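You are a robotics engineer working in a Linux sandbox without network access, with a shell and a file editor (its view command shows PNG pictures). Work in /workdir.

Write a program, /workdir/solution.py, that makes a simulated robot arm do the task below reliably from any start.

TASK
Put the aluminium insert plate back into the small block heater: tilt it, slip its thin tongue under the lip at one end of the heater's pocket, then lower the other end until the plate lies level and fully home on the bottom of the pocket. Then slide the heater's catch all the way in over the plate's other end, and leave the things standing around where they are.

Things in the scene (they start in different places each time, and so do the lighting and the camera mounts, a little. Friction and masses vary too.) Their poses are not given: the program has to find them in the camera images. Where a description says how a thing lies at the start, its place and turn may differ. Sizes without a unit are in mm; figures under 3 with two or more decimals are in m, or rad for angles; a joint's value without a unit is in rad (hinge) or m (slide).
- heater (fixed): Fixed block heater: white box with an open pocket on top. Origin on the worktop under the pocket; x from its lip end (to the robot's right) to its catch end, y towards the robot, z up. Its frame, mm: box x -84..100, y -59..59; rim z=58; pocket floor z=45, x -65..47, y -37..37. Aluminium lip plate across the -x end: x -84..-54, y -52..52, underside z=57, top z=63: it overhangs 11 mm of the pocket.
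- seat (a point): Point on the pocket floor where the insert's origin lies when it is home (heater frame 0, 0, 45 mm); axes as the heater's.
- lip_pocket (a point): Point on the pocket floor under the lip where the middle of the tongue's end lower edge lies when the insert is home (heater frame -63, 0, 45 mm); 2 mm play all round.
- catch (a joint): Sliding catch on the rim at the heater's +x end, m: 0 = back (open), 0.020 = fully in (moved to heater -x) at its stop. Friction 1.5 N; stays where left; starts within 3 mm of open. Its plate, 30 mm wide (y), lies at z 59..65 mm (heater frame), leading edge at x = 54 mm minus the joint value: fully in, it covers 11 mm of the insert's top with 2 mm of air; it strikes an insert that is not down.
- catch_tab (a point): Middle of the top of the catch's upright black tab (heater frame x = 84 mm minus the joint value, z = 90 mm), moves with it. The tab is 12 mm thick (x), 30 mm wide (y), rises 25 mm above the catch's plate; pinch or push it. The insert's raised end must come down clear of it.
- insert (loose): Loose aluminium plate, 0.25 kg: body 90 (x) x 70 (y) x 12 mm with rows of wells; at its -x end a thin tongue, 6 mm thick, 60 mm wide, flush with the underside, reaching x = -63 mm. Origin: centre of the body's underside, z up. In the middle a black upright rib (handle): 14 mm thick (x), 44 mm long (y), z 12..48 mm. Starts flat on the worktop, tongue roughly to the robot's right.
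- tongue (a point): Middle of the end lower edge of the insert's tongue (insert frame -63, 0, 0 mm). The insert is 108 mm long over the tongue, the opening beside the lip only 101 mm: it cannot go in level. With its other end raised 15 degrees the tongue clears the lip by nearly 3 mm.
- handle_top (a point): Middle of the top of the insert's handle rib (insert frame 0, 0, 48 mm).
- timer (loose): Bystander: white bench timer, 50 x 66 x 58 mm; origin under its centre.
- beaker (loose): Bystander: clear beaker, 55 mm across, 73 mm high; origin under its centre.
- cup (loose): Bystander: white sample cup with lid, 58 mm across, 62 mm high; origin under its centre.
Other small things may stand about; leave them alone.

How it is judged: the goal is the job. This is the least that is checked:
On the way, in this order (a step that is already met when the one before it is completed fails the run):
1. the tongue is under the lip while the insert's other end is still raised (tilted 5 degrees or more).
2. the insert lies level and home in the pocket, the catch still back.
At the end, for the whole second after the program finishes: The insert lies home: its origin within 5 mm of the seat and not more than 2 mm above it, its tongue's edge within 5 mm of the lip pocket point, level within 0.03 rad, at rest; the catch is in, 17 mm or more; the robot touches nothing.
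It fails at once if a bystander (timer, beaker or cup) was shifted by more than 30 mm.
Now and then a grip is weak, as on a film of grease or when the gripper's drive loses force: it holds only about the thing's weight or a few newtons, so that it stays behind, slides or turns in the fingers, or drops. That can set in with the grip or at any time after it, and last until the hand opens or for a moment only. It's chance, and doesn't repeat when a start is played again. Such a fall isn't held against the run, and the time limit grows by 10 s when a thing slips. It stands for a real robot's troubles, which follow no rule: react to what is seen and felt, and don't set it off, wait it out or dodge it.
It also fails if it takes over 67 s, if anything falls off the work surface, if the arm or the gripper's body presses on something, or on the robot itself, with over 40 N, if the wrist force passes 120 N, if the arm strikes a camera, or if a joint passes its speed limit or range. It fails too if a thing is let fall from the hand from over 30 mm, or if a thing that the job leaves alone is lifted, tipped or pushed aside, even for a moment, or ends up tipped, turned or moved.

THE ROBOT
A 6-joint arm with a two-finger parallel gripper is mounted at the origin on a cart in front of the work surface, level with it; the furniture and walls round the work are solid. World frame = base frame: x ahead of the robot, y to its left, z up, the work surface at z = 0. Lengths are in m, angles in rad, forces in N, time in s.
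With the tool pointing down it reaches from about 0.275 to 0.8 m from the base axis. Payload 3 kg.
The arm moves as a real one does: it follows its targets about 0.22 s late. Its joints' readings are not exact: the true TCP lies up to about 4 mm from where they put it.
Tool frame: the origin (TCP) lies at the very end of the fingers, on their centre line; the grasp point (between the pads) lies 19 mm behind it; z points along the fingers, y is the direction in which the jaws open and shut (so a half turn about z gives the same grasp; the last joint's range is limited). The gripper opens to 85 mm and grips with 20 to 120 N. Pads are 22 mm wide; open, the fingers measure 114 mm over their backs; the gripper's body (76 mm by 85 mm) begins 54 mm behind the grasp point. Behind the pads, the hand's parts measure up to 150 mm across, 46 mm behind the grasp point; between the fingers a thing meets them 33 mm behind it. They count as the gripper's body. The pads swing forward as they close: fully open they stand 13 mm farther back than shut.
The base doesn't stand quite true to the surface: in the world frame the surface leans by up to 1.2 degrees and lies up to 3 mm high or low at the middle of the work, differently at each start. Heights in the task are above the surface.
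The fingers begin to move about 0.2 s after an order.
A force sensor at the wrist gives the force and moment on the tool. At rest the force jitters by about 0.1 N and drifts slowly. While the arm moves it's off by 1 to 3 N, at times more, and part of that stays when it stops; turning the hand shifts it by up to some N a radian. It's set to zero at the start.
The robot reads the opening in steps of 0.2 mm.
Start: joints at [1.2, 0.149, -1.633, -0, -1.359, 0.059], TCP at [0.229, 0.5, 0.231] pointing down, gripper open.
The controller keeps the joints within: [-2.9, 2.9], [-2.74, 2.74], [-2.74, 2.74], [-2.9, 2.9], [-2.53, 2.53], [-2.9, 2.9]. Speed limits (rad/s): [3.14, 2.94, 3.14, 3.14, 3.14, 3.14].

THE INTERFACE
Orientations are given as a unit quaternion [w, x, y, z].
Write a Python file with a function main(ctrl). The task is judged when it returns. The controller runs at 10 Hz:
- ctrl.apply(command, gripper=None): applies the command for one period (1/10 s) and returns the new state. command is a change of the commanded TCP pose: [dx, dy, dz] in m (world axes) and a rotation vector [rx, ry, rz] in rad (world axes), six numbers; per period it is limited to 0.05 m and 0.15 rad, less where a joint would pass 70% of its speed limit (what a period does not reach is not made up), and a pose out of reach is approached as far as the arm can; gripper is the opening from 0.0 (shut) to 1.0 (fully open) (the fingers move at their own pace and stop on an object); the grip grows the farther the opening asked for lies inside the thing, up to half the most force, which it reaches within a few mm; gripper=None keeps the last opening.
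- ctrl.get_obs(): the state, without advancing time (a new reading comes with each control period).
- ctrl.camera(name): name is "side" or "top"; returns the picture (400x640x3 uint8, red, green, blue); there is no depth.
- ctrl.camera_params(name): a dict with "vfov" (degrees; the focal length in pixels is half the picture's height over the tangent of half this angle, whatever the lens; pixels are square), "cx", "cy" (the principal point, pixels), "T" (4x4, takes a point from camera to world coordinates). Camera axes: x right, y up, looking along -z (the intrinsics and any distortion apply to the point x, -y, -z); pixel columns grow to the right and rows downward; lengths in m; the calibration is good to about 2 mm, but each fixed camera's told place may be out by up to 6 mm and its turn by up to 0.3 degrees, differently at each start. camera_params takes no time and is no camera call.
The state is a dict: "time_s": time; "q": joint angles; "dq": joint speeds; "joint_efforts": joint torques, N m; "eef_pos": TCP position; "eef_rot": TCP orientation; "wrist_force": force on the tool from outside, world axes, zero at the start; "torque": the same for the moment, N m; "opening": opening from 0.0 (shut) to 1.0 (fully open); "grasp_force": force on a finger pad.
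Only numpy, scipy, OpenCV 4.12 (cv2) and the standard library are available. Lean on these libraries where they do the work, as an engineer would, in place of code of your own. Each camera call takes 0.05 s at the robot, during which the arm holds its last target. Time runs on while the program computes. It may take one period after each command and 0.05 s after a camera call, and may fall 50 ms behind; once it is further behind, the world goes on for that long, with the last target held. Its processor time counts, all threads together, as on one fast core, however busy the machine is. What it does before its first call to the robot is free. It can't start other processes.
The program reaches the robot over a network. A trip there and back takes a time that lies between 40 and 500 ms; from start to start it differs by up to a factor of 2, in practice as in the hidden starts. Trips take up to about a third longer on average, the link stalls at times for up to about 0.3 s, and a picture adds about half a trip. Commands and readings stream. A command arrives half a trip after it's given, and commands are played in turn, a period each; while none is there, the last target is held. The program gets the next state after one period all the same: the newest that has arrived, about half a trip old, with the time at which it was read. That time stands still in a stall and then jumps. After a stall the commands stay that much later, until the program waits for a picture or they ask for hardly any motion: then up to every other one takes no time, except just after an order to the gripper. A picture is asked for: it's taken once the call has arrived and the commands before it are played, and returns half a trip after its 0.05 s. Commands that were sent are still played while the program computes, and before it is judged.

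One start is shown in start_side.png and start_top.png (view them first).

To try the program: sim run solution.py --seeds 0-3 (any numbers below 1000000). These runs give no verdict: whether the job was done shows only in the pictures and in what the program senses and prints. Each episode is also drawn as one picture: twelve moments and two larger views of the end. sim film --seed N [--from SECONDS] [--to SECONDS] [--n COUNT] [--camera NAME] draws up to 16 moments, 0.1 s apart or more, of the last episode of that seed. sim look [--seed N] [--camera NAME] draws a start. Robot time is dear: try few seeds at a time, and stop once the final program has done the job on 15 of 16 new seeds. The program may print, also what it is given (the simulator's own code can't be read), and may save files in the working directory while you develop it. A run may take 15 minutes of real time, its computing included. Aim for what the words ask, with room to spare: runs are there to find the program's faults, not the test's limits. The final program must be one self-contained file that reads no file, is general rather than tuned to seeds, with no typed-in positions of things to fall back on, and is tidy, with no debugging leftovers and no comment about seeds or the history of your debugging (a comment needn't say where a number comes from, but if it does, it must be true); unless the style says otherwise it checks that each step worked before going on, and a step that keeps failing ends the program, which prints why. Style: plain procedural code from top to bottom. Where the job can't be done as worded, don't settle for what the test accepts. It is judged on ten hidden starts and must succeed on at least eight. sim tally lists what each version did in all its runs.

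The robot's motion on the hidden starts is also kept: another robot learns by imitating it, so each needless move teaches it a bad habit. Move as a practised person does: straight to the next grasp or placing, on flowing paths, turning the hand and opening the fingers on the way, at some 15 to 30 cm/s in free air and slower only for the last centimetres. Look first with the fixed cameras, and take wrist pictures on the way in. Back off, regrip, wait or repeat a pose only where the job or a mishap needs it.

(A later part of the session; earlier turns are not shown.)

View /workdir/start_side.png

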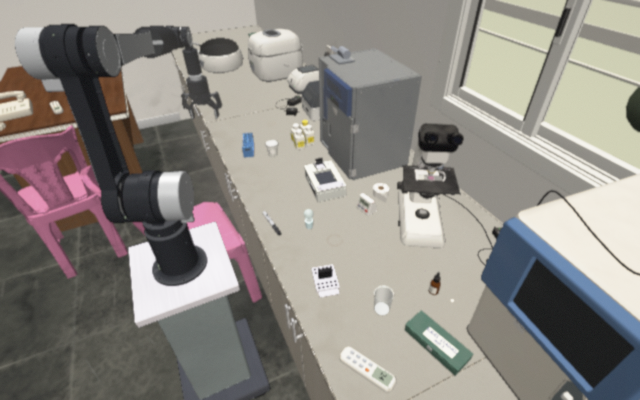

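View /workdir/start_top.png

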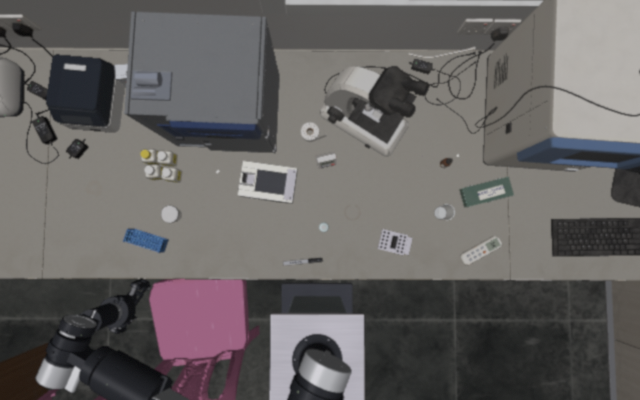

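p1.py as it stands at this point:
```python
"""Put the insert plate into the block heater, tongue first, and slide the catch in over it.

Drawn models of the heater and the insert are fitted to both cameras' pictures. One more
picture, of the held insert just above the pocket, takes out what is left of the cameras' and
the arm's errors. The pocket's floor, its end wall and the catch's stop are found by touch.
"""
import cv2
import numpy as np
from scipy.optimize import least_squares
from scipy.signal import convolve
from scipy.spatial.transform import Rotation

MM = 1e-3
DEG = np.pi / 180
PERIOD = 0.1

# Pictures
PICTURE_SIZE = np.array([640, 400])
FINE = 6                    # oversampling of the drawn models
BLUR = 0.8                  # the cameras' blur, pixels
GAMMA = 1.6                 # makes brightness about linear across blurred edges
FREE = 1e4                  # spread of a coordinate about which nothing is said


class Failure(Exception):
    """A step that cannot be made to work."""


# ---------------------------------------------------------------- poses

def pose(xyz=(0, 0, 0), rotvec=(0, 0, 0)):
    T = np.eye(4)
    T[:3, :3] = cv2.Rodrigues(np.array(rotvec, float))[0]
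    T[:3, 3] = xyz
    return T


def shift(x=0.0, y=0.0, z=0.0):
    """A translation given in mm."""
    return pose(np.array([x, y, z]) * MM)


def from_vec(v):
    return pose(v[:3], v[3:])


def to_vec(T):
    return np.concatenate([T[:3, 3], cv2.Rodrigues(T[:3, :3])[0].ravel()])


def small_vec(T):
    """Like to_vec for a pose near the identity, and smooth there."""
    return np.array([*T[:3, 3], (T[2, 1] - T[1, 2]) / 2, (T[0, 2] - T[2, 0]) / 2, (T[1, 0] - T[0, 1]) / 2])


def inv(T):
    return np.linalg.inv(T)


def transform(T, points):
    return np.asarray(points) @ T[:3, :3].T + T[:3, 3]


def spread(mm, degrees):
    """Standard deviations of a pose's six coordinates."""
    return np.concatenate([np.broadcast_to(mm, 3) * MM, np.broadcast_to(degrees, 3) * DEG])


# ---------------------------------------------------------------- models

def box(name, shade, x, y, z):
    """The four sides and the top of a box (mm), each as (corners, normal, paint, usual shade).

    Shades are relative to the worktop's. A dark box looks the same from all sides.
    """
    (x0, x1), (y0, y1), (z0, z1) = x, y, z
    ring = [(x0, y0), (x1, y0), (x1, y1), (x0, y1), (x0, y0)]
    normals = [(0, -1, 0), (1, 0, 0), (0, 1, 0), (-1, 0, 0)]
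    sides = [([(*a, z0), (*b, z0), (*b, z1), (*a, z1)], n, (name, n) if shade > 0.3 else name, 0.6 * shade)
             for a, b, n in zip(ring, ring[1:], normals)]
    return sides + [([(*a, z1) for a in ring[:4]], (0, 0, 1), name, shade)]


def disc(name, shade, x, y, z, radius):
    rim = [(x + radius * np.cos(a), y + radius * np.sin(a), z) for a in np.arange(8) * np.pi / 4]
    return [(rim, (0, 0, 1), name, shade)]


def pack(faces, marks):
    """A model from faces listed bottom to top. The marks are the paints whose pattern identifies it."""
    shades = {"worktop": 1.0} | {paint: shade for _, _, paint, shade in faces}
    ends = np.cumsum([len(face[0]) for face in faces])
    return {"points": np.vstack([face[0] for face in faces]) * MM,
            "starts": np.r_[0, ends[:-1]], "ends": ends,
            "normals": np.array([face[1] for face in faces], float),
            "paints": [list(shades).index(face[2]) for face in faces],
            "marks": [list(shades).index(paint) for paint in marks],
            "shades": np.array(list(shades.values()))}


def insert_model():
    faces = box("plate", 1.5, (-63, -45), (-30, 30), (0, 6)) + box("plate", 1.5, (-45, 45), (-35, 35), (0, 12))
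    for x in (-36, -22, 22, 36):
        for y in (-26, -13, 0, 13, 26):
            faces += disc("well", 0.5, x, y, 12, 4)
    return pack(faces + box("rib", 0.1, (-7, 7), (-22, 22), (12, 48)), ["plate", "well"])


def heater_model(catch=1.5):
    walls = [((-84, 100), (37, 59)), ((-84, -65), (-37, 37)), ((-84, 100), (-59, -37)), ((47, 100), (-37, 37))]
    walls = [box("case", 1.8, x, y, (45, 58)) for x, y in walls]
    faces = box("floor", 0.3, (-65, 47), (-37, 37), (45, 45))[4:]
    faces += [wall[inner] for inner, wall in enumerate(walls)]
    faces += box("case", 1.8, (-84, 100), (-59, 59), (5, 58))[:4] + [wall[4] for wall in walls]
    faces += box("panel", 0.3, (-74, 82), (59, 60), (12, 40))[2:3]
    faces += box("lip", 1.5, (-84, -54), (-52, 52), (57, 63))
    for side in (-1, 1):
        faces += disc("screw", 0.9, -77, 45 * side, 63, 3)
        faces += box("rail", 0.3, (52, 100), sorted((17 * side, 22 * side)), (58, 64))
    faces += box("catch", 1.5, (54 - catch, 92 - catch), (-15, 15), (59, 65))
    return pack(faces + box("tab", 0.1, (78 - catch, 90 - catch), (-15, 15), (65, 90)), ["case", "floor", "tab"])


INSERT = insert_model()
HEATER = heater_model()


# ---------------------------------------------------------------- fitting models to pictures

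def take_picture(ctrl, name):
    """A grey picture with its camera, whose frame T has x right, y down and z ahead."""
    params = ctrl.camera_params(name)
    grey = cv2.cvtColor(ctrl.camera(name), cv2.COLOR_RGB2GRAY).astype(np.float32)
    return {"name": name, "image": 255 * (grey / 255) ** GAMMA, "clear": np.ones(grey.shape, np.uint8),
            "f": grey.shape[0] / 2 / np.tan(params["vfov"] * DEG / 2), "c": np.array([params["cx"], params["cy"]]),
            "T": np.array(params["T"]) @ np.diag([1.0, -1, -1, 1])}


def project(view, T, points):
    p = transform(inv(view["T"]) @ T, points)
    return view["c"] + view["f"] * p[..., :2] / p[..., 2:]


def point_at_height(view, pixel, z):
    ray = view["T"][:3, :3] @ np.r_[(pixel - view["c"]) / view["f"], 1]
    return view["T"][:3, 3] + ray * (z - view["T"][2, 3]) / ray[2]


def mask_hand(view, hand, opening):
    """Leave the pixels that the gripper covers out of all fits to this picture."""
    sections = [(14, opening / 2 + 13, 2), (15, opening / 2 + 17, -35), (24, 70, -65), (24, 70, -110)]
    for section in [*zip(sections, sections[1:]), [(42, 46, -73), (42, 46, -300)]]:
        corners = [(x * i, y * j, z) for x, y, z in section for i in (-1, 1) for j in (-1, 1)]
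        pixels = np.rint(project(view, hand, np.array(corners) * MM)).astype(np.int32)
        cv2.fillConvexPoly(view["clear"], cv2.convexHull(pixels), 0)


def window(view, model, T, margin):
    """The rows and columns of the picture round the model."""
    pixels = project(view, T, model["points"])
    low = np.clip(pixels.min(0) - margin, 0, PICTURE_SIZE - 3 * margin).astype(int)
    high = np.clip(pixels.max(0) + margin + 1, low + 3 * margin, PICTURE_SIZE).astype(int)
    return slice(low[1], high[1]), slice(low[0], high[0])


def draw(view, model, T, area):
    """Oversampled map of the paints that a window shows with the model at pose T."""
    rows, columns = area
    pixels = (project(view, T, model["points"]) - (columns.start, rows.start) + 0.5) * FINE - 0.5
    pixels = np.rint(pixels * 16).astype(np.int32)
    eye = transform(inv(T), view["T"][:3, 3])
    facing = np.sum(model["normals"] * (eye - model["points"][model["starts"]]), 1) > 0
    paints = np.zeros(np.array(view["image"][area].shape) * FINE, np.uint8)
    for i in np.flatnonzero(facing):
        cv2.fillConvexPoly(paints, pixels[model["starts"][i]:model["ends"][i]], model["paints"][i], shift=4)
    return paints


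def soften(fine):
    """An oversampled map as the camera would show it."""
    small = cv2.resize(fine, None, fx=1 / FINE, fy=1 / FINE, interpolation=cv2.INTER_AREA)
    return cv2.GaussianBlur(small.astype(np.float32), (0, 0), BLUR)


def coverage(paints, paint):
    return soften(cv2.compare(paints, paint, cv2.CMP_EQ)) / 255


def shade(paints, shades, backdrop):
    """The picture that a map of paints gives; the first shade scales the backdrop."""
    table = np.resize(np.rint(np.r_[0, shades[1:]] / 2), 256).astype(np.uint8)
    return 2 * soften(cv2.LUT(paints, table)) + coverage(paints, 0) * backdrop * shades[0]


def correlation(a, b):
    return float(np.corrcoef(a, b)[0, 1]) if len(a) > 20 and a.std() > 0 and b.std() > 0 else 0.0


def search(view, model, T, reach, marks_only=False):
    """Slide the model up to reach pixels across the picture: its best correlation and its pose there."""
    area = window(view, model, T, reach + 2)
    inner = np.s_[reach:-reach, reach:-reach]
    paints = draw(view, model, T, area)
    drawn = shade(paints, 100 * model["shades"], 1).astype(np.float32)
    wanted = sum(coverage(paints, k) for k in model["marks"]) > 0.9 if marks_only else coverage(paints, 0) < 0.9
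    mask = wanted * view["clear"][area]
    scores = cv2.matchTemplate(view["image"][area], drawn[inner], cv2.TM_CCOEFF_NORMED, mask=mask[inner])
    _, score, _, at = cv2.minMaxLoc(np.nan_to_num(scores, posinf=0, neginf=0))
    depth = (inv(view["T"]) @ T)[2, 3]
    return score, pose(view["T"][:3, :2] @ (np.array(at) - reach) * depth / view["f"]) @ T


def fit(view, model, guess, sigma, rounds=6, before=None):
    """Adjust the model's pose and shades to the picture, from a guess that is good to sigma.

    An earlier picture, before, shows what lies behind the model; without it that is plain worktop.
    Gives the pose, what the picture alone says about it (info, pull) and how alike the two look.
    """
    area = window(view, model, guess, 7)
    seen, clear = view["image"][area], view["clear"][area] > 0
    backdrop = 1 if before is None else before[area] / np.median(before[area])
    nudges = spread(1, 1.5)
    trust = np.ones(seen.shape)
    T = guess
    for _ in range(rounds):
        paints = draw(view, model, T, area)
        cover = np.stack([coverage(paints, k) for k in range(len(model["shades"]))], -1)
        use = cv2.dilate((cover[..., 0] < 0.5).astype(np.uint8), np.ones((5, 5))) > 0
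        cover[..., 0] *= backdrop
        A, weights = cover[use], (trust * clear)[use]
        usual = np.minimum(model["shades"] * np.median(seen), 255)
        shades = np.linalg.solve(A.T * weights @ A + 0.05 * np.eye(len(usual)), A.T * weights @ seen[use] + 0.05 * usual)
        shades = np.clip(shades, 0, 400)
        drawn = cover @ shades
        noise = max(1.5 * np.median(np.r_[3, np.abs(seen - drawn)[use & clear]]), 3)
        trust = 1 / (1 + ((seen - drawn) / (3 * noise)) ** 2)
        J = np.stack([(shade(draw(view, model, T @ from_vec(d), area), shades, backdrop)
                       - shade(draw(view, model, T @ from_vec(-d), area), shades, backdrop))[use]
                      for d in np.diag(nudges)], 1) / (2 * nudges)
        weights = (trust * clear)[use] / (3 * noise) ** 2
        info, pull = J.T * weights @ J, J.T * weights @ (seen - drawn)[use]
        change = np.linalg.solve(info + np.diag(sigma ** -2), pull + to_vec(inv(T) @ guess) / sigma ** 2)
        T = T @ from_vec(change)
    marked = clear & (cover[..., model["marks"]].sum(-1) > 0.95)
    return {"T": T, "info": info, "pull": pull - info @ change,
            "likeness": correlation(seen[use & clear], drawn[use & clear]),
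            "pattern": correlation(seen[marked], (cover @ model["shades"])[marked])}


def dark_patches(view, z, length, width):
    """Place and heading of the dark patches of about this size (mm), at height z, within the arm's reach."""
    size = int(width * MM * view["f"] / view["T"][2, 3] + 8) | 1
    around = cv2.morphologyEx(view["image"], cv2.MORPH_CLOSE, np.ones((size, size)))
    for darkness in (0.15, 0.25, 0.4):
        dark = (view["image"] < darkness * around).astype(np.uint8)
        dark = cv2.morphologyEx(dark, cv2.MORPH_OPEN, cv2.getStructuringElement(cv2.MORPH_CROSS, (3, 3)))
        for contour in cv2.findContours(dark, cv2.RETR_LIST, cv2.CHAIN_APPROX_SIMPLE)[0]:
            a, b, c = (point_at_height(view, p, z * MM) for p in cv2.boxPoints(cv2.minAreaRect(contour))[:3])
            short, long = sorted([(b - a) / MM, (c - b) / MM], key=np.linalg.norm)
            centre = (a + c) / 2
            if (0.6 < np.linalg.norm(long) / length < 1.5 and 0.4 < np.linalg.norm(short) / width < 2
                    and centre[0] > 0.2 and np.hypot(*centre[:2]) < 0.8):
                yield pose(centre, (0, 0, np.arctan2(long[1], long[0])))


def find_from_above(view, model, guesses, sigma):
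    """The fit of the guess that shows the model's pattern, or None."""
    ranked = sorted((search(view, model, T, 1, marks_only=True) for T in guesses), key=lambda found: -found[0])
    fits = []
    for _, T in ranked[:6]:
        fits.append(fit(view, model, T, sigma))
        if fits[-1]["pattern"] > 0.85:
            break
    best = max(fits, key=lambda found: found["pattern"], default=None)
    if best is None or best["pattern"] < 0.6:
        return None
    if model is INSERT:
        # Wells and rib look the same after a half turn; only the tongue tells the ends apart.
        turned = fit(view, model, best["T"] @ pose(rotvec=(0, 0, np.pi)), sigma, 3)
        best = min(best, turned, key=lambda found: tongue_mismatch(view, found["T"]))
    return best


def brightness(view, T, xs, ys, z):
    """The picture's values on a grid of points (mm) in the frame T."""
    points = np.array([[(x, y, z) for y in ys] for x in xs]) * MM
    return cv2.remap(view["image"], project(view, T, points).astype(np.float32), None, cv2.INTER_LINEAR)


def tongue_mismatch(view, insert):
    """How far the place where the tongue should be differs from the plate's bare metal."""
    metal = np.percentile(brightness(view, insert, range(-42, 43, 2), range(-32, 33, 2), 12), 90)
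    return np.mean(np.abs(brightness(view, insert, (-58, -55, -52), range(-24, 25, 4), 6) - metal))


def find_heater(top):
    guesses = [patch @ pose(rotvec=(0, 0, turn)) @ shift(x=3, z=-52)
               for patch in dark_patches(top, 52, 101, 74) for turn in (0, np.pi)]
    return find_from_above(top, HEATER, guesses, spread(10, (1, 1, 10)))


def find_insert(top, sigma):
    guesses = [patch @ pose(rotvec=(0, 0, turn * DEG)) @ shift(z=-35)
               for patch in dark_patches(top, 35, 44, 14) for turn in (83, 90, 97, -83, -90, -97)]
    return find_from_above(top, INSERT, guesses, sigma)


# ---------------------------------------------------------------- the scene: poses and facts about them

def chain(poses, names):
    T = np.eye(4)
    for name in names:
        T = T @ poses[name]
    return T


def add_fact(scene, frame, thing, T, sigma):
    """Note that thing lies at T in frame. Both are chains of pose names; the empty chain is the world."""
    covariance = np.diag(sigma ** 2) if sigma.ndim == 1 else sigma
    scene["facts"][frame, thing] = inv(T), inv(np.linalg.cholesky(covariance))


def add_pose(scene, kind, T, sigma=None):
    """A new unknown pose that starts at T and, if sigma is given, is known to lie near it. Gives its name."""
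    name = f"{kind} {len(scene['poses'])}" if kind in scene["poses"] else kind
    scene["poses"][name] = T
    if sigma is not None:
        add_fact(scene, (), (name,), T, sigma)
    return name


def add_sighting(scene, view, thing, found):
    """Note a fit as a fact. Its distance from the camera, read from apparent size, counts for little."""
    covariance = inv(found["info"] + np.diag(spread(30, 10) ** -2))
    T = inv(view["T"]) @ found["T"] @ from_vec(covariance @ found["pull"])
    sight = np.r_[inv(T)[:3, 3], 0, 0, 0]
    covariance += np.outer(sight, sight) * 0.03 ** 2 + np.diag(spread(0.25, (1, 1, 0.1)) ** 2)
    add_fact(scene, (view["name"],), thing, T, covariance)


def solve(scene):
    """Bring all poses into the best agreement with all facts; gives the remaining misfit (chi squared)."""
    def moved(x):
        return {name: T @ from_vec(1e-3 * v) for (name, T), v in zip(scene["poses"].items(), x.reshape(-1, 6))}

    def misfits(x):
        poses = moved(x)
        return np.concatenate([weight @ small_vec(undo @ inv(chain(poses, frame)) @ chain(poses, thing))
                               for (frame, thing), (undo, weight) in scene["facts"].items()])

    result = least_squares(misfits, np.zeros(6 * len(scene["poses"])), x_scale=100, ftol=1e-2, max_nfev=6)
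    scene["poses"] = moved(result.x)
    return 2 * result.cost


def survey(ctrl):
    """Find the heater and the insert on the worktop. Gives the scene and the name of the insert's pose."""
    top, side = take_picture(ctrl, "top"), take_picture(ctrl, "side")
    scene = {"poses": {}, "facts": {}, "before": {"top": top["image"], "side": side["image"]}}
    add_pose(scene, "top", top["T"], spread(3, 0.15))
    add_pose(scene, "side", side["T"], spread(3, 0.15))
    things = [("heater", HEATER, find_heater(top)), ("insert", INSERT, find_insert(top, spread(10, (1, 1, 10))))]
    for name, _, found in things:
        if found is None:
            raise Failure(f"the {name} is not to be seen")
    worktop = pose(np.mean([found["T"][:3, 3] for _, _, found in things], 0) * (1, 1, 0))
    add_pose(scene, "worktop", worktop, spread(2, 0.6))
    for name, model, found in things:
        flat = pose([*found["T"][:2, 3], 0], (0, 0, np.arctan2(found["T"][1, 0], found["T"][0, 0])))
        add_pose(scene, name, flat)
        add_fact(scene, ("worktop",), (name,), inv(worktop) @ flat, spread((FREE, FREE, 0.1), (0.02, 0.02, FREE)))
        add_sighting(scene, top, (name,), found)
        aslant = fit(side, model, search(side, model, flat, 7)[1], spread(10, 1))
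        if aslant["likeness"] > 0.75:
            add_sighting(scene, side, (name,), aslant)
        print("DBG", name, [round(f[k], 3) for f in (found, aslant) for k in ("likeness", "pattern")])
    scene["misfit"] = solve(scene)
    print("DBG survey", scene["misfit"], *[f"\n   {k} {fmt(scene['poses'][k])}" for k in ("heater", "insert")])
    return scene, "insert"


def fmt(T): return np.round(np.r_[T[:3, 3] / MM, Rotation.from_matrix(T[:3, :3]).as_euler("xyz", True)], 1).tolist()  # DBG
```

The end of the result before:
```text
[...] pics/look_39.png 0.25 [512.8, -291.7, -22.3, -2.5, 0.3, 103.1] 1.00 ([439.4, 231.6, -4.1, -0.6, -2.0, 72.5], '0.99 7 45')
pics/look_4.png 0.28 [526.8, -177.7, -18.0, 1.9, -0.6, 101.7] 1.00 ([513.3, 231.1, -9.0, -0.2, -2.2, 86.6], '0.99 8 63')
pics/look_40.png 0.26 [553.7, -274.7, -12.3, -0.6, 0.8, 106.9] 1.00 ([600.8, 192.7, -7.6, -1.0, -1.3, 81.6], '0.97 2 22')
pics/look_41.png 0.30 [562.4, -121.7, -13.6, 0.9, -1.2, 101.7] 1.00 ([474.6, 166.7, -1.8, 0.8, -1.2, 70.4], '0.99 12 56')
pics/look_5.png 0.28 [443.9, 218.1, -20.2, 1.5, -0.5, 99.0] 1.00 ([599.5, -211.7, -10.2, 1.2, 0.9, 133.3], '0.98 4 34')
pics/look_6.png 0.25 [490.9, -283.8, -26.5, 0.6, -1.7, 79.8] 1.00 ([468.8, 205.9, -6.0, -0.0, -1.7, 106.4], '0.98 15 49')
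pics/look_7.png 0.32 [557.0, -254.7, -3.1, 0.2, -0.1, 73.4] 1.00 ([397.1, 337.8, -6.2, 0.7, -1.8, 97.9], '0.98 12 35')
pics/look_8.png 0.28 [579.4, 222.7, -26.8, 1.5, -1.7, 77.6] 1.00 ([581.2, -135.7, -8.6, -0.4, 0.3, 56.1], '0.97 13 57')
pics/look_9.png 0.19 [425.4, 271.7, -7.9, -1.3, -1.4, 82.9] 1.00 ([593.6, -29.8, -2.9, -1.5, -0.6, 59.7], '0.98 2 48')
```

```bash
cd /workdir; python3 - <<'E'
s=open('p1.py').read()
a=s.index('def find_from_above');b=s.index('# ---------------------------------------------------------------- the scene')
s=s[:a]+'''def find_from_above(view, model, guesses, sigma):
    """The fit of the guess that shows the model's pattern, or None. Its -x end is to the robot's right."""
    guesses = [T for T in guesses if T[1, 0] > 0]
    ranked = sorted((search(view, model, T, 1, marks_only=True) for T in guesses), key=lambda hit: -hit[0])
    for _, T in ranked[:6]:
        found = fit(view, model, T, sigma)
        if found["pattern"] > 0.75:
            return found
    return None


def find_heater(top):
    guesses = [patch @ pose(rotvec=(0, 0, turn)) @ shift(x=3, z=-52)
               for patch in dark_patches(top, 52, 101, 74) for turn in (0, np.pi)]
    return find_from_above(top, HEATER, guesses, spread(10, (1, 1, 10)))


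def find_insert(top):
    guesses = [patch @ pose(rotvec=(0, 0, turn * DEG)) @ shift(z=-35)
               for patch in dark_patches(top, 35, 44, 14) for turn in (83, 90, 97, -83, -90, -97)]
    return find_from_above(top, INSERT, guesses, spread(10, (1, 1, 10)))


'''+s[b:]
open('p1.py','w').write(s)
E
cat > p2.py <<'E'


# ---------------------------------------------------------------- moving the arm

def hand_pose(arm):
    """The TCP's pose as the joints give it."""
    state = arm["state"]
    return pose(state["eef_pos"], Rotation.from_quat(np.roll(state["eef_rot"], -1)).as_rotvec())


def opening_mm(arm):
    return arm["state"]["opening"] * FULL_OPENING


def has_lost_insert(arm):
    return opening_mm(arm) < 8


def difference(A, B):
    """The command that takes pose A to pose B."""
    return np.concatenate([B[:3, 3] - A[:3, 3], Rotation.from_matrix(B[:3, :3] @ A[:3, :3].T).as_rotvec()])


def command(arm, target, opening=None):
    gripper = None if opening is None else opening / FULL_OPENING
    arm["state"] = arm["ctrl"].apply(difference(arm["target"], target), gripper)
    arm["target"] = target


def move(arm, legs, opening=None, until=None, ease=0.6):
    """Follow legs of (pose, speed) in one motion whose start, end and corners are eased over ease seconds.

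    Stops early, and gives True, if until(arm) comes true.
    """
    start = arm["target"]
    points = np.array([np.zeros(6)] + [difference(start, T) for T, _ in legs])
    lengths = np.linalg.norm(np.diff(points, axis=0).reshape(-1, 2, 3), axis=2)
    durations = np.maximum(lengths[:, 0] / [speed for _, speed in legs], lengths[:, 1] / TURN_SPEED) + 1e-6
    knots = np.r_[0, np.cumsum(durations)]
    kernel = np.hanning(15)
    delays = np.linspace(0, ease, len(kernel))
    for time in np.arange(PERIOD, knots[-1] + delays[-2] + PERIOD, PERIOD):
        offset = [np.average(np.interp(time - delays, knots, column), weights=kernel) for column in points.T]
        target = pose(rotvec=offset[3:]) @ start
        target[:3, 3] = start[:3, 3] + offset[:3]
        command(arm, target, opening)
        opening = None
        if until is not None and until(arm):
            return True
    return False


def wait_for(arm, condition, seconds):
    for _ in range(round(seconds / PERIOD)):
        if condition(arm):
            break
        command(arm, arm["target"])
    return condition(arm)


def arrive(arm, tolerance):
    """Let the arm catch up with its target to within tolerance (mm)."""
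    return wait_for(arm, lambda a: np.linalg.norm(a["state"]["eef_pos"] - a["target"][:3, 3]) < tolerance * MM, 0.9)


def feel(arm, direction, distance, speed, force):
    """Advance up to distance (mm) until the force against the motion has risen by force.

    Gives the hand's pose at the moment of contact, or None if nothing was met.
    """
    def resisted(a):
        return (free - a["state"]["wrist_force"]) @ direction > force

    free = arm["state"]["wrist_force"]
    end = pose(direction * distance * MM) @ arm["target"]
    if move(arm, [(end, speed)], until=resisted, ease=0) or wait_for(arm, resisted, 0.4):
        return hand_pose(arm)
    return None


# ---------------------------------------------------------------- the job

def pick_up(arm, scene, insert):
    """Go to the insert and grip its rib. Gives the names of the hand's pose and of the grip, or None."""
    grasp = scene["poses"][insert] @ inv(GRIP)
    above = grasp @ shift(z=-50)
    above[2, 3] = max(above[2, 3], CLEAR_HEIGHT * MM)
    move(arm, [(above, TRAVEL), (grasp @ shift(z=-30), 0.2), (grasp, 0.1)], opening=APPROACH_OPENING)
    arrive(arm, 15)
    command(arm, grasp, opening=0)
    wait_for(arm, lambda a: opening_mm(a) < 16 and a["state"]["grasp_force"] > 30 or has_lost_insert(a), 1.3)
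    if not 8 < opening_mm(arm) < 16:
        return None
    reading = hand_pose(arm)
    hand = add_pose(scene, "hand", reading, spread(1.7, 0.2))
    grip = add_pose(scene, "grip", GRIP, spread((0.3, 15, 15), (10, 0.2, 0.2)))
    add_fact(scene, (insert,), (hand, grip), np.eye(4), spread((20, 0.7, 1), (0.4, 10, 10)))
    return {"insert": insert, "hand": hand, "grip": grip, "reading": reading}


def tongue_at(x, y, z, tilt):
    """The insert's pose in the heater's frame, with its tongue's edge at x, y, z (mm) and its other end raised."""
    return shift(x, y, z) @ pose(rotvec=(0, -tilt * DEG, 0)) @ shift(x=63)


def carry(arm, scene):
    """Lift the insert over everything and bring it, tilted, to just above the pocket. False if it is lost."""
    hover = scene["poses"]["heater"] @ tongue_at(ENTRY_X, 0, HOVER_Z, TILT) @ inv(GRIP)
    lifted, above = arm["target"].copy(), hover.copy()
    lifted[2, 3] = above[2, 3] = (CLEAR_HEIGHT + 25) * MM
    if move(arm, [(lifted, 0.2), (above, TRAVEL), (hover, 0.12)], until=has_lost_insert):
        return False
    arrive(arm, 4)
    return not has_lost_insert(arm)


def look(arm, scene, name):
    """A picture placed by the scene's estimate of its camera, with the gripper masked."""
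    view = take_picture(arm["ctrl"], name)
    view["T"] = scene["poses"][name]
    arm["state"] = arm["ctrl"].get_obs()
    mask_hand(view, hand_pose(arm), opening_mm(arm))
    return view


def line_up(arm, scene, held):
    """Look at the insert over the pocket. Gives the heater's pose as the joints measure it, and the grip."""
    side = look(arm, scene, "side")
    reading = hand_pose(arm)
    expected = reading @ GRIP
    score, guess = search(side, INSERT, expected, 6)
    found = fit(side, INSERT, guess, spread(4, (4, 0.5, 0.5)), before=scene["before"]["side"])
    hand = add_pose(scene, "hand", reading)
    add_fact(scene, (held["hand"],), (hand,), inv(held["reading"]) @ reading, spread(1, 0.15))
    add_fact(scene, (), (hand,), reading, spread(2.5, 0.3))
    add_sighting(scene, side, (hand, held["grip"]), found)
    misfit = solve(scene)
    poses = scene["poses"]
    print("DBG line_up %.2f %.2f %.2f" % (score, found["likeness"], found["pattern"]), fmt(inv(expected) @ found["T"]), "chi %.1f" % (misfit - scene["misfit"]), "grip", fmt(inv(GRIP) @ poses[held["grip"]]))
    return reading @ inv(poses[hand]) @ poses["heater"], poses[held["grip"]]


def put_in(arm, heater, grip):
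    def hand_for(x, y, z, tilt):
        return heater @ tongue_at(x, y, z, tilt) @ inv(grip)

    def tongue_of(hand):
        return (inv(heater) @ hand @ grip @ shift(x=-63))[:3, 3] / MM

    arm["ctrl"].frame = heater, grip  # DBG
    print("DBG hover", tongue_of(hand_pose(arm)).round(1))
    move(arm, [(hand_for(ENTRY_X, 0, 66, TILT), 0.05), (hand_for(ENTRY_X, 0, 56, TILT), 0.04)], ease=0.2)
    touch = feel(arm, -heater[:3, 2], 18, 0.012, 3)
    floor = tongue_of(touch)[2]
    print("DBG floor", tongue_of(touch).round(1))
    move(arm, [(hand_for(ENTRY_X - 2, 0, floor + 1.5, TILT), 0.05), (hand_for(-58, 0, floor + 1.5, TILT), 0.025)], ease=0.1)
    touch = feel(arm, -heater[:3, 0], 12, 0.01, 4)
    print("DBG wall", tongue_of(touch).round(1))
    x = tongue_of(touch)[0] + 1.5
    move(arm, [(hand_for(x, 0, floor + 1.5, tilt), 0.025) for tilt in (14, 10, 5, 0)], ease=0.3)
    touch = feel(arm, -heater[:3, 2], 4, 0.008, 3)
    print("DBG down", tongue_of(hand_pose(arm)).round(1))
    return heater @ shift(x + 62.5, 0, 0)


def main(ctrl):
    cv2.setNumThreads(1)
    arm = {"ctrl": ctrl, "state": ctrl.get_obs()}
    arm["target"] = hand_pose(arm)
    scene, insert = survey(ctrl)
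    held = pick_up(arm, scene, insert)
    if held and carry(arm, scene):
        heater = put_in(arm, *line_up(arm, scene, held))
        command(arm, arm["target"], 30)
        wait_for(arm, lambda a: opening_mm(a) > 18, 1)
        at = lambda x, z: heater @ shift(x, 0, z - 22) @ inv(GRIP)
        move(arm, [(at(0, 112), .15), (at(82, 112), .2), (at(82, 76), .12)], ease=.4)
        arrive(arm, 4)
        look(arm, scene, "side")
        move(arm, [(at(60, 76), .05)], ease=.2)
        t = feel(arm, -heater[:3, 0], 12, 0.012, 5)
        print("DBG catch", fmt(inv(heater) @ hand_pose(arm)), opening_mm(arm))
        move(arm, [(at(62, 80), .08), (at(62, 140), .2)], ease=.3)
        arrive(arm, 4)
        look(arm, scene, "side")
E
python3 - <<'E'
s=open('/workdir/p1.py').read()
s=s.replace('''

class Failure''','''
# Motion (mm, degrees, m/s, rad/s)
TRAVEL = 0.28
TURN_SPEED = 0.9
CLEAR_HEIGHT = 120          # above the heater and the small things on the worktop
FULL_OPENING = 85
APPROACH_OPENING = 44
TILT = 15
ENTRY_X = -46               # where the tongue comes down, clear of both lip and catch
HOVER_Z = 72                # the tongue's height for the look before it goes in

# The insert's pose in the tool frame: jaws on the rib's broad faces, fingertips 10 mm above the plate.
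GRIP = np.array([[0, -1, 0, 0], [-1, 0, 0, 0], [0, 0, -1, 22 * MM], [0, 0, 0, 1]])


class Failure''')
open('/workdir/p1.py','w').write(s)
E
cat > wrap.py <<'E'


_main = main
def main(ctrl):
    import pickle, time, traceback
    class W:
        frame=None
        def __init__(s): s.log=[]
        def apply(s,c,g=None):
            o=ctrl.apply(c,g); s.log.append(('a',np.array(c),g,o,s.frame)); return o
        def get_obs(s):
            o=ctrl.get_obs(); s.log.append(('o',o)); return o
        def camera(s,n):
            i=ctrl.camera(n); s.log.append(('c',n,i)); return i
        def camera_params(s,n):
            p=ctrl.camera_params(n); s.log.append(('p',n,p)); return p
    w=W(); tag='%05d'%(int(abs(ctrl.camera_params('top')['T'][0,3])*1e8)%100000)
    print('LOG',tag)
    try: _main(w)
    except Exception: print(traceback.format_exc()[-600:])
    finally: pickle.dump(w.log,open('data/r_%s.pkl'%tag,'wb'))
E
cat > tr.py <<'E'
import sys,pickle
from p1 import *
np.set_printoptions(precision=1,suppress=True,linewidth=200,floatmode='fixed',sign=' ')
L=pickle.load(open('data/r_%s.pkl'%sys.argv[1],'rb'));t0,t1=float(sys.argv[2]),float(sys.argv[3])
hp=lambda o:pose(o["eef_pos"], Rotation.from_quat(np.roll(o["eef_rot"], -1)).as_rotvec())
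T=hp(L[0][1]);t=0
for e in L:
    if e[0]=='c' and t0<=t<=t1: print('cam',e[1])
    if e[0]!='a': continue
    _,c,g,o,fr=e; p=T[:3,3]+c[:3]; T=pose(rotvec=c[3:])@T; T[:3,3]=p; t=o['time_s']
    H,G=fr if fr else (np.eye(4),GRIP@shift(63,0,22))
    f=lambda X:np.array(fmt(inv(H)@X@G@shift(-63)))
    if t0<=t<=t1: print('%.2f'%t,f(T)[[0,1,2,4]],f(hp(o))[[0,1,2,4]],'F',H[:3,:3].T@o['wrist_force'],'M*10',10*H[:3,:3].T@o['torque'],'%.1f %.0f'%(o['opening']*85,o['grasp_force']),o['joint_efforts'][:3],'' if g is None else g)
E
cat p1.py p2.py wrap.py > dev.py; sim run dev.py --seeds 0-1
```

```text
seed 0: ran (1.8 s, 0.07 s of it while the program computed)
  peaks (forces smoothed over 0.04 s; joint_speed as a share of its limit): {'wrist_N': 0.02, 'joint_speed': 0.0}
  printed:
    LOG 18153
    Traceback (most recent call last):
      File "/workdir/dev.py", line 580, in main
        try: _main(w)
             ~~~~~^^^
      File "/workdir/dev.py", line 546, in main
        scene, insert = survey(ctrl)
                        ~~~~~~^^^^^^
      File "/workdir/dev.py", line 356, in survey
        things = [("heater", HEATER, find_heater(top)), ("insert", INSERT, find_insert(top, spread(10, (1, 1, 10))))]
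                                                                           ~~~~~~~~~~~^^^^^^^^^^^^^^^^^^^^^^^^^^^^^
    TypeError: find_insert() takes 1 positional argument but 2 were given
seed 1: ran (1.87 s, 0.07 s of it while the program computed)
  peaks (forces smoothed over 0.04 s; joint_speed as a share of its limit): {'wrist_N': 0.02, 'joint_speed': 0.0}
  printed:
    LOG 83809
    Traceback (most recent call last):
      File "/workdir/dev.py", line 580, in main
        try: _main(w)
             ~~~~~^^^
      File "/workdir/dev.py", line 546, in main
        scene, insert = survey(ctrl)
                        ~~~~~~^^^^^^
      File "/workdir/dev.py", line 356, in survey
        things = [("heater", HEATER, find_heater(top)), ("insert", INSERT, find_insert(top, spread(10, (1, 1, 10))))]
                                                                           ~~~~~~~~~~~^^^^^^^^^^^^^^^^^^^^^^^^^^^^^
    TypeError: find_insert() takes 1 positional argument but 2 were given
2 run
```

```bash
cd /workdir; sed -i 's/find_insert(top, spread(10, (1, 1, 10))))/find_insert(top))/' p1.py; cat p1.py p2.py wrap.py > dev.py; sim run dev.py --seeds 1; python3 tr.py 83809 3 30
```

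```text
seed 1: ran (14.55 s, 0.37 s of it while the program computed)
  peaks (forces smoothed over 0.04 s; joint_speed as a share of its limit): {'wrist_N': 20.38, 'joint_speed': 0.22}
  printed:
    LOG 83809
    DBG heater [0.994, 0.999, 0.953, 0.997]
    DBG insert [0.984, 0.98, 0.977, 0.95]
    DBG survey 14.58763587923642 
       heater [601.8, 190.5, -1.5, 0.4, 0.0, 105.5] 
       insert [520.5, -187.8, 0.0, 0.3, 0.3, 64.8]
    DBG line_up 0.74 0.98 0.89 [-1.2, -5.1, -3.3, -2.0, 0.3, -0.3] chi 9.1 grip [-0.1, 2.6, 0.1, -0.2, 0.0, -0.0]
    DBG hover [-49.5  -2.5  72.5]
    DBG floor [-45.8  -0.3  47.9]
    st):
      File "/workdir/dev.py", line 580, in main
        try: _main(w)
             ~~~~~^^^
      File "/workdir/dev.py", line 549, in main
        heater = put_in(arm, *line_up(arm, scene, held))
      File "/workdir/dev.py", line 534, in put_in
        print("DBG wall", tongue_of(touch).round(1))
                          ~~~~~~~~~^^^^^^^
      File "/workdir/dev.py", line 524, in tongue_of
        return (inv(heater) @ hand @ grip @ shift(x=-63))[:3, 3] / MM
                ~~~~~~~~~~~~^~~~~~
    ValueError: matmul: Input operand 1 does not have enough dimensions (has 0, gufunc core with signature (n?,k),(k,m?)->(n?,m?) requires 1)
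seed 1 drawn, picture: /workdir/pics/film_10_1.png
1 run
3.03 [445.6 -10.1 148.6   0.2] [ 403.8   85.9  165.6    0.0] F [-0.0 -0.7 -0.6] M*10 [-0.1  0.2  0.0] 44.1 0 [-21.0  19.2  36.3] 
3.13 [456.4 -35.6 144.5   0.2] [ 413.4   60.5  160.4    0.0] F [-1.7  0.1  0.7] M*10 [ 0.1  0.1  0.0] 44.1 0 [-20.6  18.8  34.8] 
3.23 [467.2 -61.1 140.4   0.2] [ 424.5   35.5  156.8    0.0] F [ 0.3  0.7 -1.6] M*10 [ 0.0  0.0  0.0] 44.1 0 [-20.2  19.3  33.3] 
3.33 [478.1 -86.6 136.3   0.2] [ 435.5   10.4  153.0    0.0] F [-1.5  0.2 -1.4] M*10 [ 0.0  0.1  0.0] 44.1 0 [-19.7  19.0  33.7] 
3.44 [ 488.9 -112.1  132.2    0.3] [447.3 -16.9 148.8   0.0] F [ 0.1 -0.5  2.1] M*10 [ 0.1 -0.0 -0.1] 44.1 0 [-19.1  18.3  33.8] 
3.52 [ 499.6 -137.3  127.9    0.3] [456.4 -37.9 145.6   0.0] F [-3.5  0.6 -0.8] M*10 [-0.0  0.0 -0.0] 44.1 0 [-18.8  17.7  34.0] 
3.64 [ 509.3 -160.2  122.2    0.3] [469.2 -67.3 141.1   0.0] F [ 0.5 -0.2 -2.2] M*10 [-0.0  0.1  0.1] 44.1 0 [-18.2  16.6  34.1] 
3.71 [ 516.4 -176.8  112.5    0.3] [476.5 -84.1 138.6   0.0] F [-0.7  0.1 -0.3] M*10 [-0.1  0.1  0.1] 44.1 0 [-17.8  15.8  34.1] 
3.84 [ 519.9 -185.1   97.7    0.3] [ 490.9 -117.4  133.2    0.0] F [-0.8  0.9 -0.6] M*10 [ 0.1 -0.0  0.1] 44.1 0 [-15.9  12.3  32.3] 
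3.93 [ 520.8 -187.5   79.7    0.3] [ 500.1 -138.7  128.3    0.0] F [-2.5  0.1 -2.8] M*10 [-0.1 -0.1 -0.0] 44.1 0 [-13.4   7.6  29.0] 
4.03 [ 520.9 -187.7   62.1    0.3] [ 507.7 -156.7  121.0    0.0] F [-1.9  0.3 -0.3] M*10 [-0.4 -0.1 -0.1] 44.1 0 [-10.6   2.4  25.3] 
4.13 [ 520.8 -187.7   47.6    0.3] [ 513.6 -171.6  108.2    0.0] F [-0.1  0.2  0.7] M*10 [-0.3 -0.0 -0.1] 44.1 0 [-9.1 -0.7 24.3] 
4.24 [ 520.7 -187.7   36.4    0.3] [ 516.5 -179.6   91.6    0.0] F [-0.8 -0.2 -0.6] M*10 [ 0.1  0.3 -0.1] 44.1 0 [-9.6  2.6 26.4] 
4.33 [ 520.7 -187.7   28.5    0.3] [ 519.1 -183.7   77.0    0.1] F [-0.9 -0.5  1.0] M*10 [-0.0 -0.1  0.0] 44.1 0 [-10.6   0.5  20.6] 
4.44 [ 520.7 -187.7   24.0    0.3] [ 522.2 -186.2   60.8    0.2] F [-0.7 -0.2  0.5] M*10 [-0.2 -0.0 -0.0] 44.1 0 [-11.4  -5.8   8.5] 
4.53 [ 520.7 -187.7   22.3    0.3] [ 523.8 -187.4   49.2    0.2] F [ 0.3  0.2  0.5] M*10 [-0.0 -0.1 -0.1] 44.1 0 [-11.5  -7.8   4.1] 
4.64 [ 520.7 -187.7   22.0    0.3] [ 522.6 -187.4   37.2    0.2] F [ 0.3 -0.1 -0.1] M*10 [ 0.0  0.1 -0.1] 44.1 0 [-11.6  -9.8   7.3] 
4.74 [ 520.7 -187.7   22.0    0.3] [ 521.5 -187.3   29.8    0.3] F [-0.0  0.3 -0.2] M*10 [ 0.0  0.0 -0.0] 44.1 0 [-11.7 -10.6   7.4] 
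4.83 [ 520.7 -187.7   22.0    0.3] [ 521.2 -187.4   26.1    0.3] F [-0.5  0.3  0.1] M*10 [-0.0  0.1 -0.1] 44.1 0 [-11.7  -9.9   6.8] 0.0
4.94 [ 520.7 -187.7   22.0    0.3] [ 521.2 -187.5   24.2    0.3] F [-0.5  0.1  0.1] M*10 [ 0.1  0.2 -0.1] 44.1 0 [-11.7  -8.1   6.3] 
5.03 [ 520.7 -187.7   22.0    0.3] [ 521.1 -187.5   23.5    0.3] F [-0.6  0.0  0.2] M*10 [-0.1  0.0 -0.1] 44.1 0 [-11.7  -7.1   6.1] 
5.13 [ 520.7 -187.7   22.0    0.3] [ 521.1 -187.6   23.2    0.3] F [-0.4  0.3  0.1] M*10 [ 0.1  0.0  0.0] 39.3 0 [-11.8  -6.7   6.0] 
5.24 [ 520.7 -187.7   22.0    0.3] [ 521.0 -187.5   22.9    0.3] F [-0.6  0.4  0.1] M*10 [-0.1 -0.0 -0.1] 23.3 0 [-11.8  -6.7   6.1] 
5.33 [ 520.7 -187.7   22.0    0.3] [ 521.1 -187.6   23.0    0.3] F [  0.8   4.9  18.9] M*10 [ 5.7 -0.7 -0.2] 12.9 64 [-11.7  -5.9   5.9] 
5.42 [ 520.7 -187.7   22.2    0.3] [ 521.1 -187.6   23.0    0.3] F [-0.1  3.4 15.6] M*10 [ 3.3  0.5 -0.3] 12.9 63 [-11.7  -5.8   5.8] 
5.53 [ 520.7 -187.7   24.1    0.3] [ 521.1 -187.6   23.0    0.3] F [-0.0  3.4 15.8] M*10 [ 3.6  0.5 -0.2] 12.9 63 [-11.7  -5.7   5.9] 
5.62 [ 520.7 -187.7   30.8    0.3] [ 521.1 -187.6   23.0    0.3] F [-0.1  3.5 15.7] M*10 [ 3.5  0.5 -0.1] 12.9 63 [-11.7  -6.1   5.9] 
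5.74 [ 520.7 -187.7   44.1    0.3] [ 521.1 -187.6   23.0    0.3] F [-0.2  3.5 15.7] M*10 [ 3.6  0.6 -0.2] 12.9 63 [-11.7 -14.1   6.7] 
5.83 [ 520.7 -187.7   62.2    0.3] [ 521.1 -187.6   23.0    0.3] F [-0.1  3.4 15.7] M*10 [ 3.5  0.5 -0.3] 12.9 63 [-11.7 -38.3   9.1] 
5.93 [ 520.7 -187.7   82.0    0.3] [ 520.1 -187.3   23.8    0.3] F [ 0.1  0.5 -3.2] M*10 [ 0.2 -0.9 -0.0] 12.7 60 [-11.7 -71.9  16.3] 
6.04 [ 520.7 -187.7  101.9    0.3] [ 515.9 -186.1   32.1    0.4] F [-1.0 -0.2 -3.1] M*10 [ 0.3  0.4 -0.1] 12.7 60 [-11.7 -74.5  34.6] 
6.14 [ 521.1 -185.6  120.4    0.2] [ 516.1 -186.2   48.6    0.4] F [-0.3  1.2 -2.8] M*10 [ 0.3  0.2  0.0] 12.7 60 [-11.6 -63.3  33.9] 
6.24 [ 522.8 -177.4  134.5   -0.1] [ 518.5 -187.0   68.7    0.4] F [-0.7  1.2 -1.6] M*10 [-0.0 -0.3 -0.1] 12.7 60 [-11.4 -56.5  30.6] 
6.34 [ 526.2 -160.8  142.3   -0.7] [ 518.9 -187.1   87.8    0.4] F [-1.7  0.2 -3.5] M*10 [ 0.1 -0.0 -0.2] 12.7 60 [ -7.0 -55.9  31.9] 
6.44 [ 531.1 -136.6  144.7   -1.7] [ 518.8 -187.1  106.0    0.4] F [ 0.0  0.5 -2.4] M*10 [ 0.0  0.0 -0.0] 12.7 60 [ 10.9 -52.7  31.2] 
6.53 [ 536.7 -109.6  145.0   -2.7] [ 519.1 -185.2  120.5    0.4] F [-0.9 -0.7 -2.3] M*10 [-1.0  0.4 -0.1] 12.7 60 [ 21.9 -50.1  31.1] 
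6.61 [542.3 -82.1 145.0  -3.8] [ 521.3 -177.3  130.0    0.1] F [-1.6 -1.0 -3.1] M*10 [-1.3  0.3  0.0] 12.7 60 [ 22.9 -46.8  30.1] 
6.73 [547.9 -54.7 145.0  -4.9] [ 527.9 -152.0  139.6   -1.0] F [-1.2 -2.4 -0.7] M*10 [-0.6  0.1 -0.1] 12.7 60 [ 19.8 -44.7  30.5] 
6.83 [553.5 -27.3 145.0  -6.0] [ 533.3 -127.6  142.7   -2.0] F [-1.2  0.5 -5.0] M*10 [-0.6  0.1 -0.1] 12.7 60 [ 18.1 -45.5  32.2] 
6.94 [559.2   0.2 145.0  -7.1] [539.2 -99.5 144.7  -3.0] F [-1.8  0.7 -2.2] M*10 [-0.7  0.1 -0.0] 12.7 60 [ 17.9 -27.6  33.9] 
7.03 [564.8  27.6 145.0  -8.2] [545.0 -75.0 147.6  -4.0] F [-0.5  0.1 -2.5] M*10 [-0.8  0.2  0.0] 12.7 60 [ 17.6   1.9  34.2] 
7.13 [570.4  55.0 145.0  -9.3] [551.3 -48.0 150.0  -5.1] F [-1.3  1.9 -1.1] M*10 [-1.0  0.1  0.0] 12.7 60 [ 17.2   4.9  33.5] 
7.22 [576.0  82.4 145.0 -10.4] [556.1 -25.2 150.3  -6.0] F [-0.4  0.3 -3.8] M*10 [-1.1  0.1 -0.1] 12.7 60 [ 17.2   2.0  34.2] 
7.33 [581.7 109.9 145.0 -11.5] [562.6   6.7 150.3  -7.3] F [-1.4 -0.7 -1.9] M*10 [-1.4 -0.1  0.1] 12.7 60 [ 17.0   1.1  34.7] 
7.44 [587.3 137.2 145.0 -12.5] [568.8  36.4 150.4  -8.5] F [-1.2  0.5 -1.5] M*10 [-2.2  1.1  0.2] 12.5 65 [ 16.7   1.3  35.1] 
7.53 [592.6 163.1 144.3 -13.6] [573.6  59.3 150.5  -9.4] F [-1.5 -1.0 -3.3] M*10 [-2.0 -0.0 -0.1] 12.5 65 [ 16.6   1.5  35.2] 
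7.63 [596.7 183.3 141.1 -14.3] [579.8  89.0 150.7 -10.6] F [-1.7 -0.5 -2.6] M*10 [-2.1 -0.3  0.0] 12.5 65 [ 16.4   1.4  35.3] 
7.74 [599.1 195.0 134.2 -14.8] [585.9 118.5 150.8 -11.7] F [-1.2 -1.4 -0.2] M*10 [-2.4 -0.3 -0.1] 12.5 65 [ 15.5   0.4  34.8] 
7.84 [599.9 199.1 124.6 -14.9] [591.2 144.4 150.2 -12.7] F [-1.5  1.7 -1.3] M*10 [-2.1 -0.5  0.1] 12.5 65 [13.3 -2.8 32.3] 
7.91 [600.0 199.6 115.7 -15.0] [594.3 159.7 148.7 -13.3] F [-0.8  0.0 -1.0] M*10 [-2.0 -0.5 -0.1] 12.5 65 [11.6 -0.7 30.0] 
8.04 [600.0 199.6 110.3 -15.0] [597.0 182.9 140.2 -14.3] F [-0.9  1.2 -3.2] M*10 [-1.9 -1.1 -0.1] 12.5 65 [  9.1 -11.0  27.4] 
8.13 [600.0 199.6 108.3 -15.0] [596.9 191.5 131.3 -14.6] F [-0.1  0.7 -2.6] M*10 [-2.1 -0.6  0.1] 12.5 65 [  9.1 -15.0  29.3] 
8.23 [600.0 199.6 108.0 -15.0] [598.6 196.2 122.3 -14.8] F [-0.6  0.8 -3.5] M*10 [-2.5 -0.9  0.1] 12.5 65 [ 10.3 -16.5  28.8] 
8.32 [600.0 199.6 108.0 -15.0] [599.7 198.0 117.2 -14.9] F [-0.8 -0.2 -3.0] M*10 [-2.8 -0.7 -0.0] 12.5 65 [ 11.1 -16.5  24.7] 
8.44 [600.0 199.6 108.0 -15.0] [601.1 199.2 113.0 -14.9] F [-0.5  0.1 -3.1] M*10 [-3.0 -0.9  0.1] 12.5 65 [ 11.6 -15.1  18.7] 
8.53 [600.0 199.6 108.0 -15.0] [601.7 199.7 111.8 -14.9] F [-0.6  0.0 -2.6] M*10 [-3.0 -0.7  0.1] 12.5 65 [ 11.7 -13.9  14.8] 
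8.62 [600.0 199.6 108.0 -15.0] [602.0 199.9 111.3 -14.9] F [-0.3  0.1 -2.6] M*10 [-3.0 -0.6 -0.1] 12.5 65 [ 11.7 -13.1  11.0] 
cam side
9.09 [-49.2  -1.5  70.7 -15.0] [-49.4  -2.1  72.1 -15.0] F [-0.0  0.4 -2.7] M*10 [ 0.2  2.9 -0.0] 12.5 65 [ 11.6 -12.6   9.1] 
9.18 [-47.0  -0.5  67.3 -15.0] [-49.4  -2.1  72.0 -15.0] F [-0.1  0.3 -2.6] M*10 [ 0.0  3.0  0.1] 12.5 65 [ 11.7 -12.5   9.1] 
9.30 [-46.0  -0.0  63.4 -15.0] [-49.3  -2.0  71.7 -15.0] F [ 0.1  0.2 -2.4] M*10 [ 0.0  3.0  0.1] 12.5 65 [ 12.3 -12.0   8.3] 
9.37 [-46.0   0.0  59.4 -15.0] [-49.0  -1.8  71.2 -15.0] F [-0.4  0.4 -2.3] M*10 [ 0.0  3.1 -0.1] 12.5 65 [ 12.7 -11.4   7.7] 
9.50 [-46.0   0.0  56.3 -15.0] [-47.5  -1.1  68.4 -15.0] F [ 0.0  0.4 -2.8] M*10 [ 0.0  2.9  0.1] 12.5 65 [ 11.8 -10.6   8.7] 
9.60 [-46.0   0.0  56.0 -15.0] [-46.6  -0.5  65.3 -15.0] F [ 0.6  0.4 -2.2] M*10 [ 0.0  2.9  0.0] 12.5 65 [ 11.2 -10.4   9.1] 
9.68 [-46.0   0.0  54.8 -15.0] [-46.2  -0.3  62.5 -15.0] F [-0.3  0.1 -2.5] M*10 [ 0.1  2.9  0.1] 12.5 65 [ 11.5 -11.3   9.0] 
9.80 [-46.0  -0.0  53.6 -15.0] [-45.7  -0.1  58.9 -15.0] F [-0.3  0.6 -2.0] M*10 [ 0.1  3.1 -0.1] 12.5 65 [ 11.6 -14.1   9.5] 
9.90 [-46.0   0.0  52.4 -15.0] [-45.8  -0.1  57.2 -15.0] F [-0.0  0.6 -2.8] M*10 [ 0.1  3.1  0.0] 12.5 65 [ 11.6 -13.2   9.0] 
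9.98 [-46.0  -0.0  51.2 -15.0] [-45.8  -0.2  56.3 -15.0] F [ 0.2  0.3 -2.9] M*10 [ 0.0  2.9  0.1] 12.5 65 [ 11.6 -12.4   8.8] 
10.10 [-46.0   0.0  50.0 -15.0] [-46.0  -0.2  54.9 -15.0] F [-0.1 -0.0 -2.6] M*10 [-0.0  3.0  0.0] 12.5 65 [ 11.7 -12.2   8.7] 
10.19 [-46.0   0.0  48.8 -15.0] [-46.0  -0.3  53.8 -15.0] F [ 0.3  0.0 -2.2] M*10 [-0.1  3.0 -0.1] 12.5 65 [ 11.7 -12.3   8.8] 
10.30 [-46.0   0.0  47.6 -15.0] [-45.7  -0.2  52.4 -15.0] F [-0.3 -0.1 -2.5] M*10 [ 0.1  2.8 -0.1] 12.5 65 [ 11.6 -12.3   8.7] 
10.40 [-46.0  -0.0  46.4 -15.0] [-45.6  -0.2  51.2 -15.0] F [-0.0  0.1 -2.6] M*10 [ 0.1  2.9 -0.0] 12.5 65 [ 11.7 -12.5   8.7] 
10.49 [-46.0   0.0  45.2 -15.0] [-45.7  -0.2  50.1 -15.0] F [-0.1  0.0 -2.5] M*10 [ 0.1  3.0  0.1] 12.5 65 [ 11.7 -12.4   8.7] 
10.60 [-46.0   0.0  44.0 -15.0] [-45.8  -0.2  48.8 -15.0] F [-0.0 -0.2 -2.7] M*10 [ 0.0  3.0  0.1] 12.5 65 [ 11.6 -12.4   8.7] 
10.69 [-46.0  -0.0  42.8 -15.0] [-45.8  -0.3  47.9 -15.0] F [ 1.2  0.5  3.0] M*10 [ 1.5  0.1 -0.1] 12.5 65 [ 11.6 -10.7   7.4] 
10.79 [-46.7   0.0  45.2 -15.0] [-45.8  -0.6  47.6 -15.0] F [ 2.7  1.3  9.5] M*10 [ 4.2 -2.5 -0.2] 12.5 66 [11.5 -6.0  5.4] 
10.90 [-48.3   0.0  49.3 -15.0] [-45.5  -0.8  47.1 -15.0] F [  2.6   2.9  16.2] M*10 [ 8.0 -2.0  0.1] 12.5 68 [11.4 -3.2  3.8] 
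10.99 [-50.8   0.0  49.4 -15.0] [-45.4  -0.9  46.9 -15.1] F [  2.7   3.5  18.2] M*10 [ 9.5 -2.6  0.1] 12.5 68 [10.2 -4.0  4.2] 
11.09 [-53.3   0.0  49.4 -15.0] [-45.4  -0.9  46.9 -15.1] F [  2.7   3.8  18.3] M*10 [ 9.8 -2.7  0.1] 12.5 68 [  6.3 -15.2   7.3] 
11.20 [-55.8   0.0  49.4 -15.0] [-45.4  -1.0  47.0 -15.1] F [  2.9   4.0  18.4] M*10 [10.5 -2.8 -0.1] 12.5 68 [ -1.2 -23.2  11.0] 
11.28 [-57.9   0.0  49.4 -15.0] [-45.4  -1.0  46.9 -15.1] F [  3.0   4.2  18.3] M*10 [10.9 -3.0 -0.5] 12.5 68 [ -7.5 -24.6  12.8] 
11.40 [-58.0   0.0  49.4 -15.0] [-45.4  -0.8  46.9 -15.1] F [  3.4   0.9  17.6] M*10 [ 4.2 -3.6 -1.0] 12.5 68 [-16.1 -23.7  15.5] 
11.49 [-59.0   0.0  49.4 -15.0] [-46.3  -0.7  47.0 -15.1] F [ 5.6 -0.5 19.4] M*10 [ 1.2 -9.2 -0.4] 12.5 68 [-17.1 -22.2  17.2] 
11.60 [-60.0  -0.0  49.4 -15.0] [-48.1  -0.6  47.0 -15.1] F [ 5.8 -0.3 19.2] M*10 [ 0.6 -8.7 -0.4] 12.5 68 [-15.5 -21.0  18.3] 
11.69 [-61.0   0.0  49.4 -15.0] [-49.2  -0.4  47.0 -15.1] F [ 5.5 -0.4 18.7] M*10 [ 0.6 -8.8 -0.2] 12.5 68 [-15.8 -20.2  19.1] 
11.78 [-62.0   0.0  49.4 -15.0] [-50.0  -0.3  47.0 -15.1] F [ 5.6 -0.8 18.7] M*10 [ 0.6 -8.7 -0.3] 12.5 68 [-16.0 -19.3  19.8] 
11.90 [-63.0   0.0  49.4 -15.0] [-51.1  -0.1  47.0 -15.1] F [ 5.7 -0.5 19.2] M*10 [ 0.7 -8.7 -0.4] 12.5 68 [-16.0 -18.0  20.7] 
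11.99 [-64.0  -0.0  49.4 -15.0] [-52.0  -0.0  47.0 -15.1] F [ 5.0 -0.8 18.8] M*10 [ 0.6 -8.7 -0.2] 12.5 68 [-15.9 -17.0  21.4] 
12.10 [-65.0  -0.0  49.4 -15.0] [-53.1   0.1  47.0 -15.1] F [ 5.6 -1.0 18.4] M*10 [ 0.5 -8.5 -0.3] 12.5 68 [-16.0 -15.8  22.3] 
12.20 [-66.0   0.0  49.4 -15.0] [-54.0   0.2  47.0 -15.1] F [ 5.8 -0.9 18.8] M*10 [ 0.2 -8.7 -0.6] 12.5 68 [-15.9 -14.7  23.1] 
12.30 [-67.0  -0.0  49.4 -15.0] [-55.0   0.2  47.2 -15.1] F [ 4.8 -0.2 15.9] M*10 [ 1.7 -7.1 -0.3] 12.5 67 [-15.5 -13.6  22.1] 
12.40 [-68.0   0.0  49.4 -15.0] [-56.2   0.2  47.2 -15.1] F [ 4.1 -0.2 14.8] M*10 [ 1.2 -6.1 -0.3] 12.5 67 [-15.1 -12.4  23.2] 
12.47 [-69.0   0.0  49.4 -15.0] [-56.9   0.2  47.2 -15.1] F [ 4.2 -0.1 13.9] M*10 [ 0.9 -5.6 -0.3] 12.5 67 [-15.0 -11.5  23.5] 
12.59 [-70.0   0.0  49.4 -15.0] [-58.1   0.2  47.3 -15.1] F [ 4.3 -0.7 12.6] M*10 [ 0.8 -5.0 -0.4] 12.5 67 [-14.8 -10.0  24.1] 
12.69 [-70.0   0.0  49.4 -15.0] [-59.2   0.3  47.4 -15.1] F [ 3.9 -0.3 11.8] M*10 [ 0.6 -4.4 -0.5] 12.5 67 [-14.6  -8.9  24.6] 
12.80 [-70.0   0.0  49.4 -15.0] [-60.2   0.3  47.4 -15.1] F [ 3.3 -0.5 10.2] M*10 [ 0.4 -3.8 -0.4] 12.5 66 [-14.3  -7.5  25.1] 
12.90 [-70.0   0.0  49.4 -15.0] [-61.1   0.3  47.5 -15.2] F [ 3.1 -1.1  9.3] M*10 [ 0.2 -3.4 -0.6] 12.5 66 [-13.8  -6.8  25.4] 
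13.00 [-70.0   0.0  49.4 -15.0] [-61.6   0.3  47.5 -15.2] F [ 2.8 -0.7  9.0] M*10 [-0.0 -3.3 -0.7] 12.5 66 [-13.7  -6.6  25.6] 
13.10 [-70.0   0.0  49.4 -15.0] [-61.8   0.3  47.5 -15.2] F [ 3.0 -0.7  8.7] M*10 [-0.2 -3.3 -0.7] 12.5 66 [-13.9  -6.4  25.7]
```

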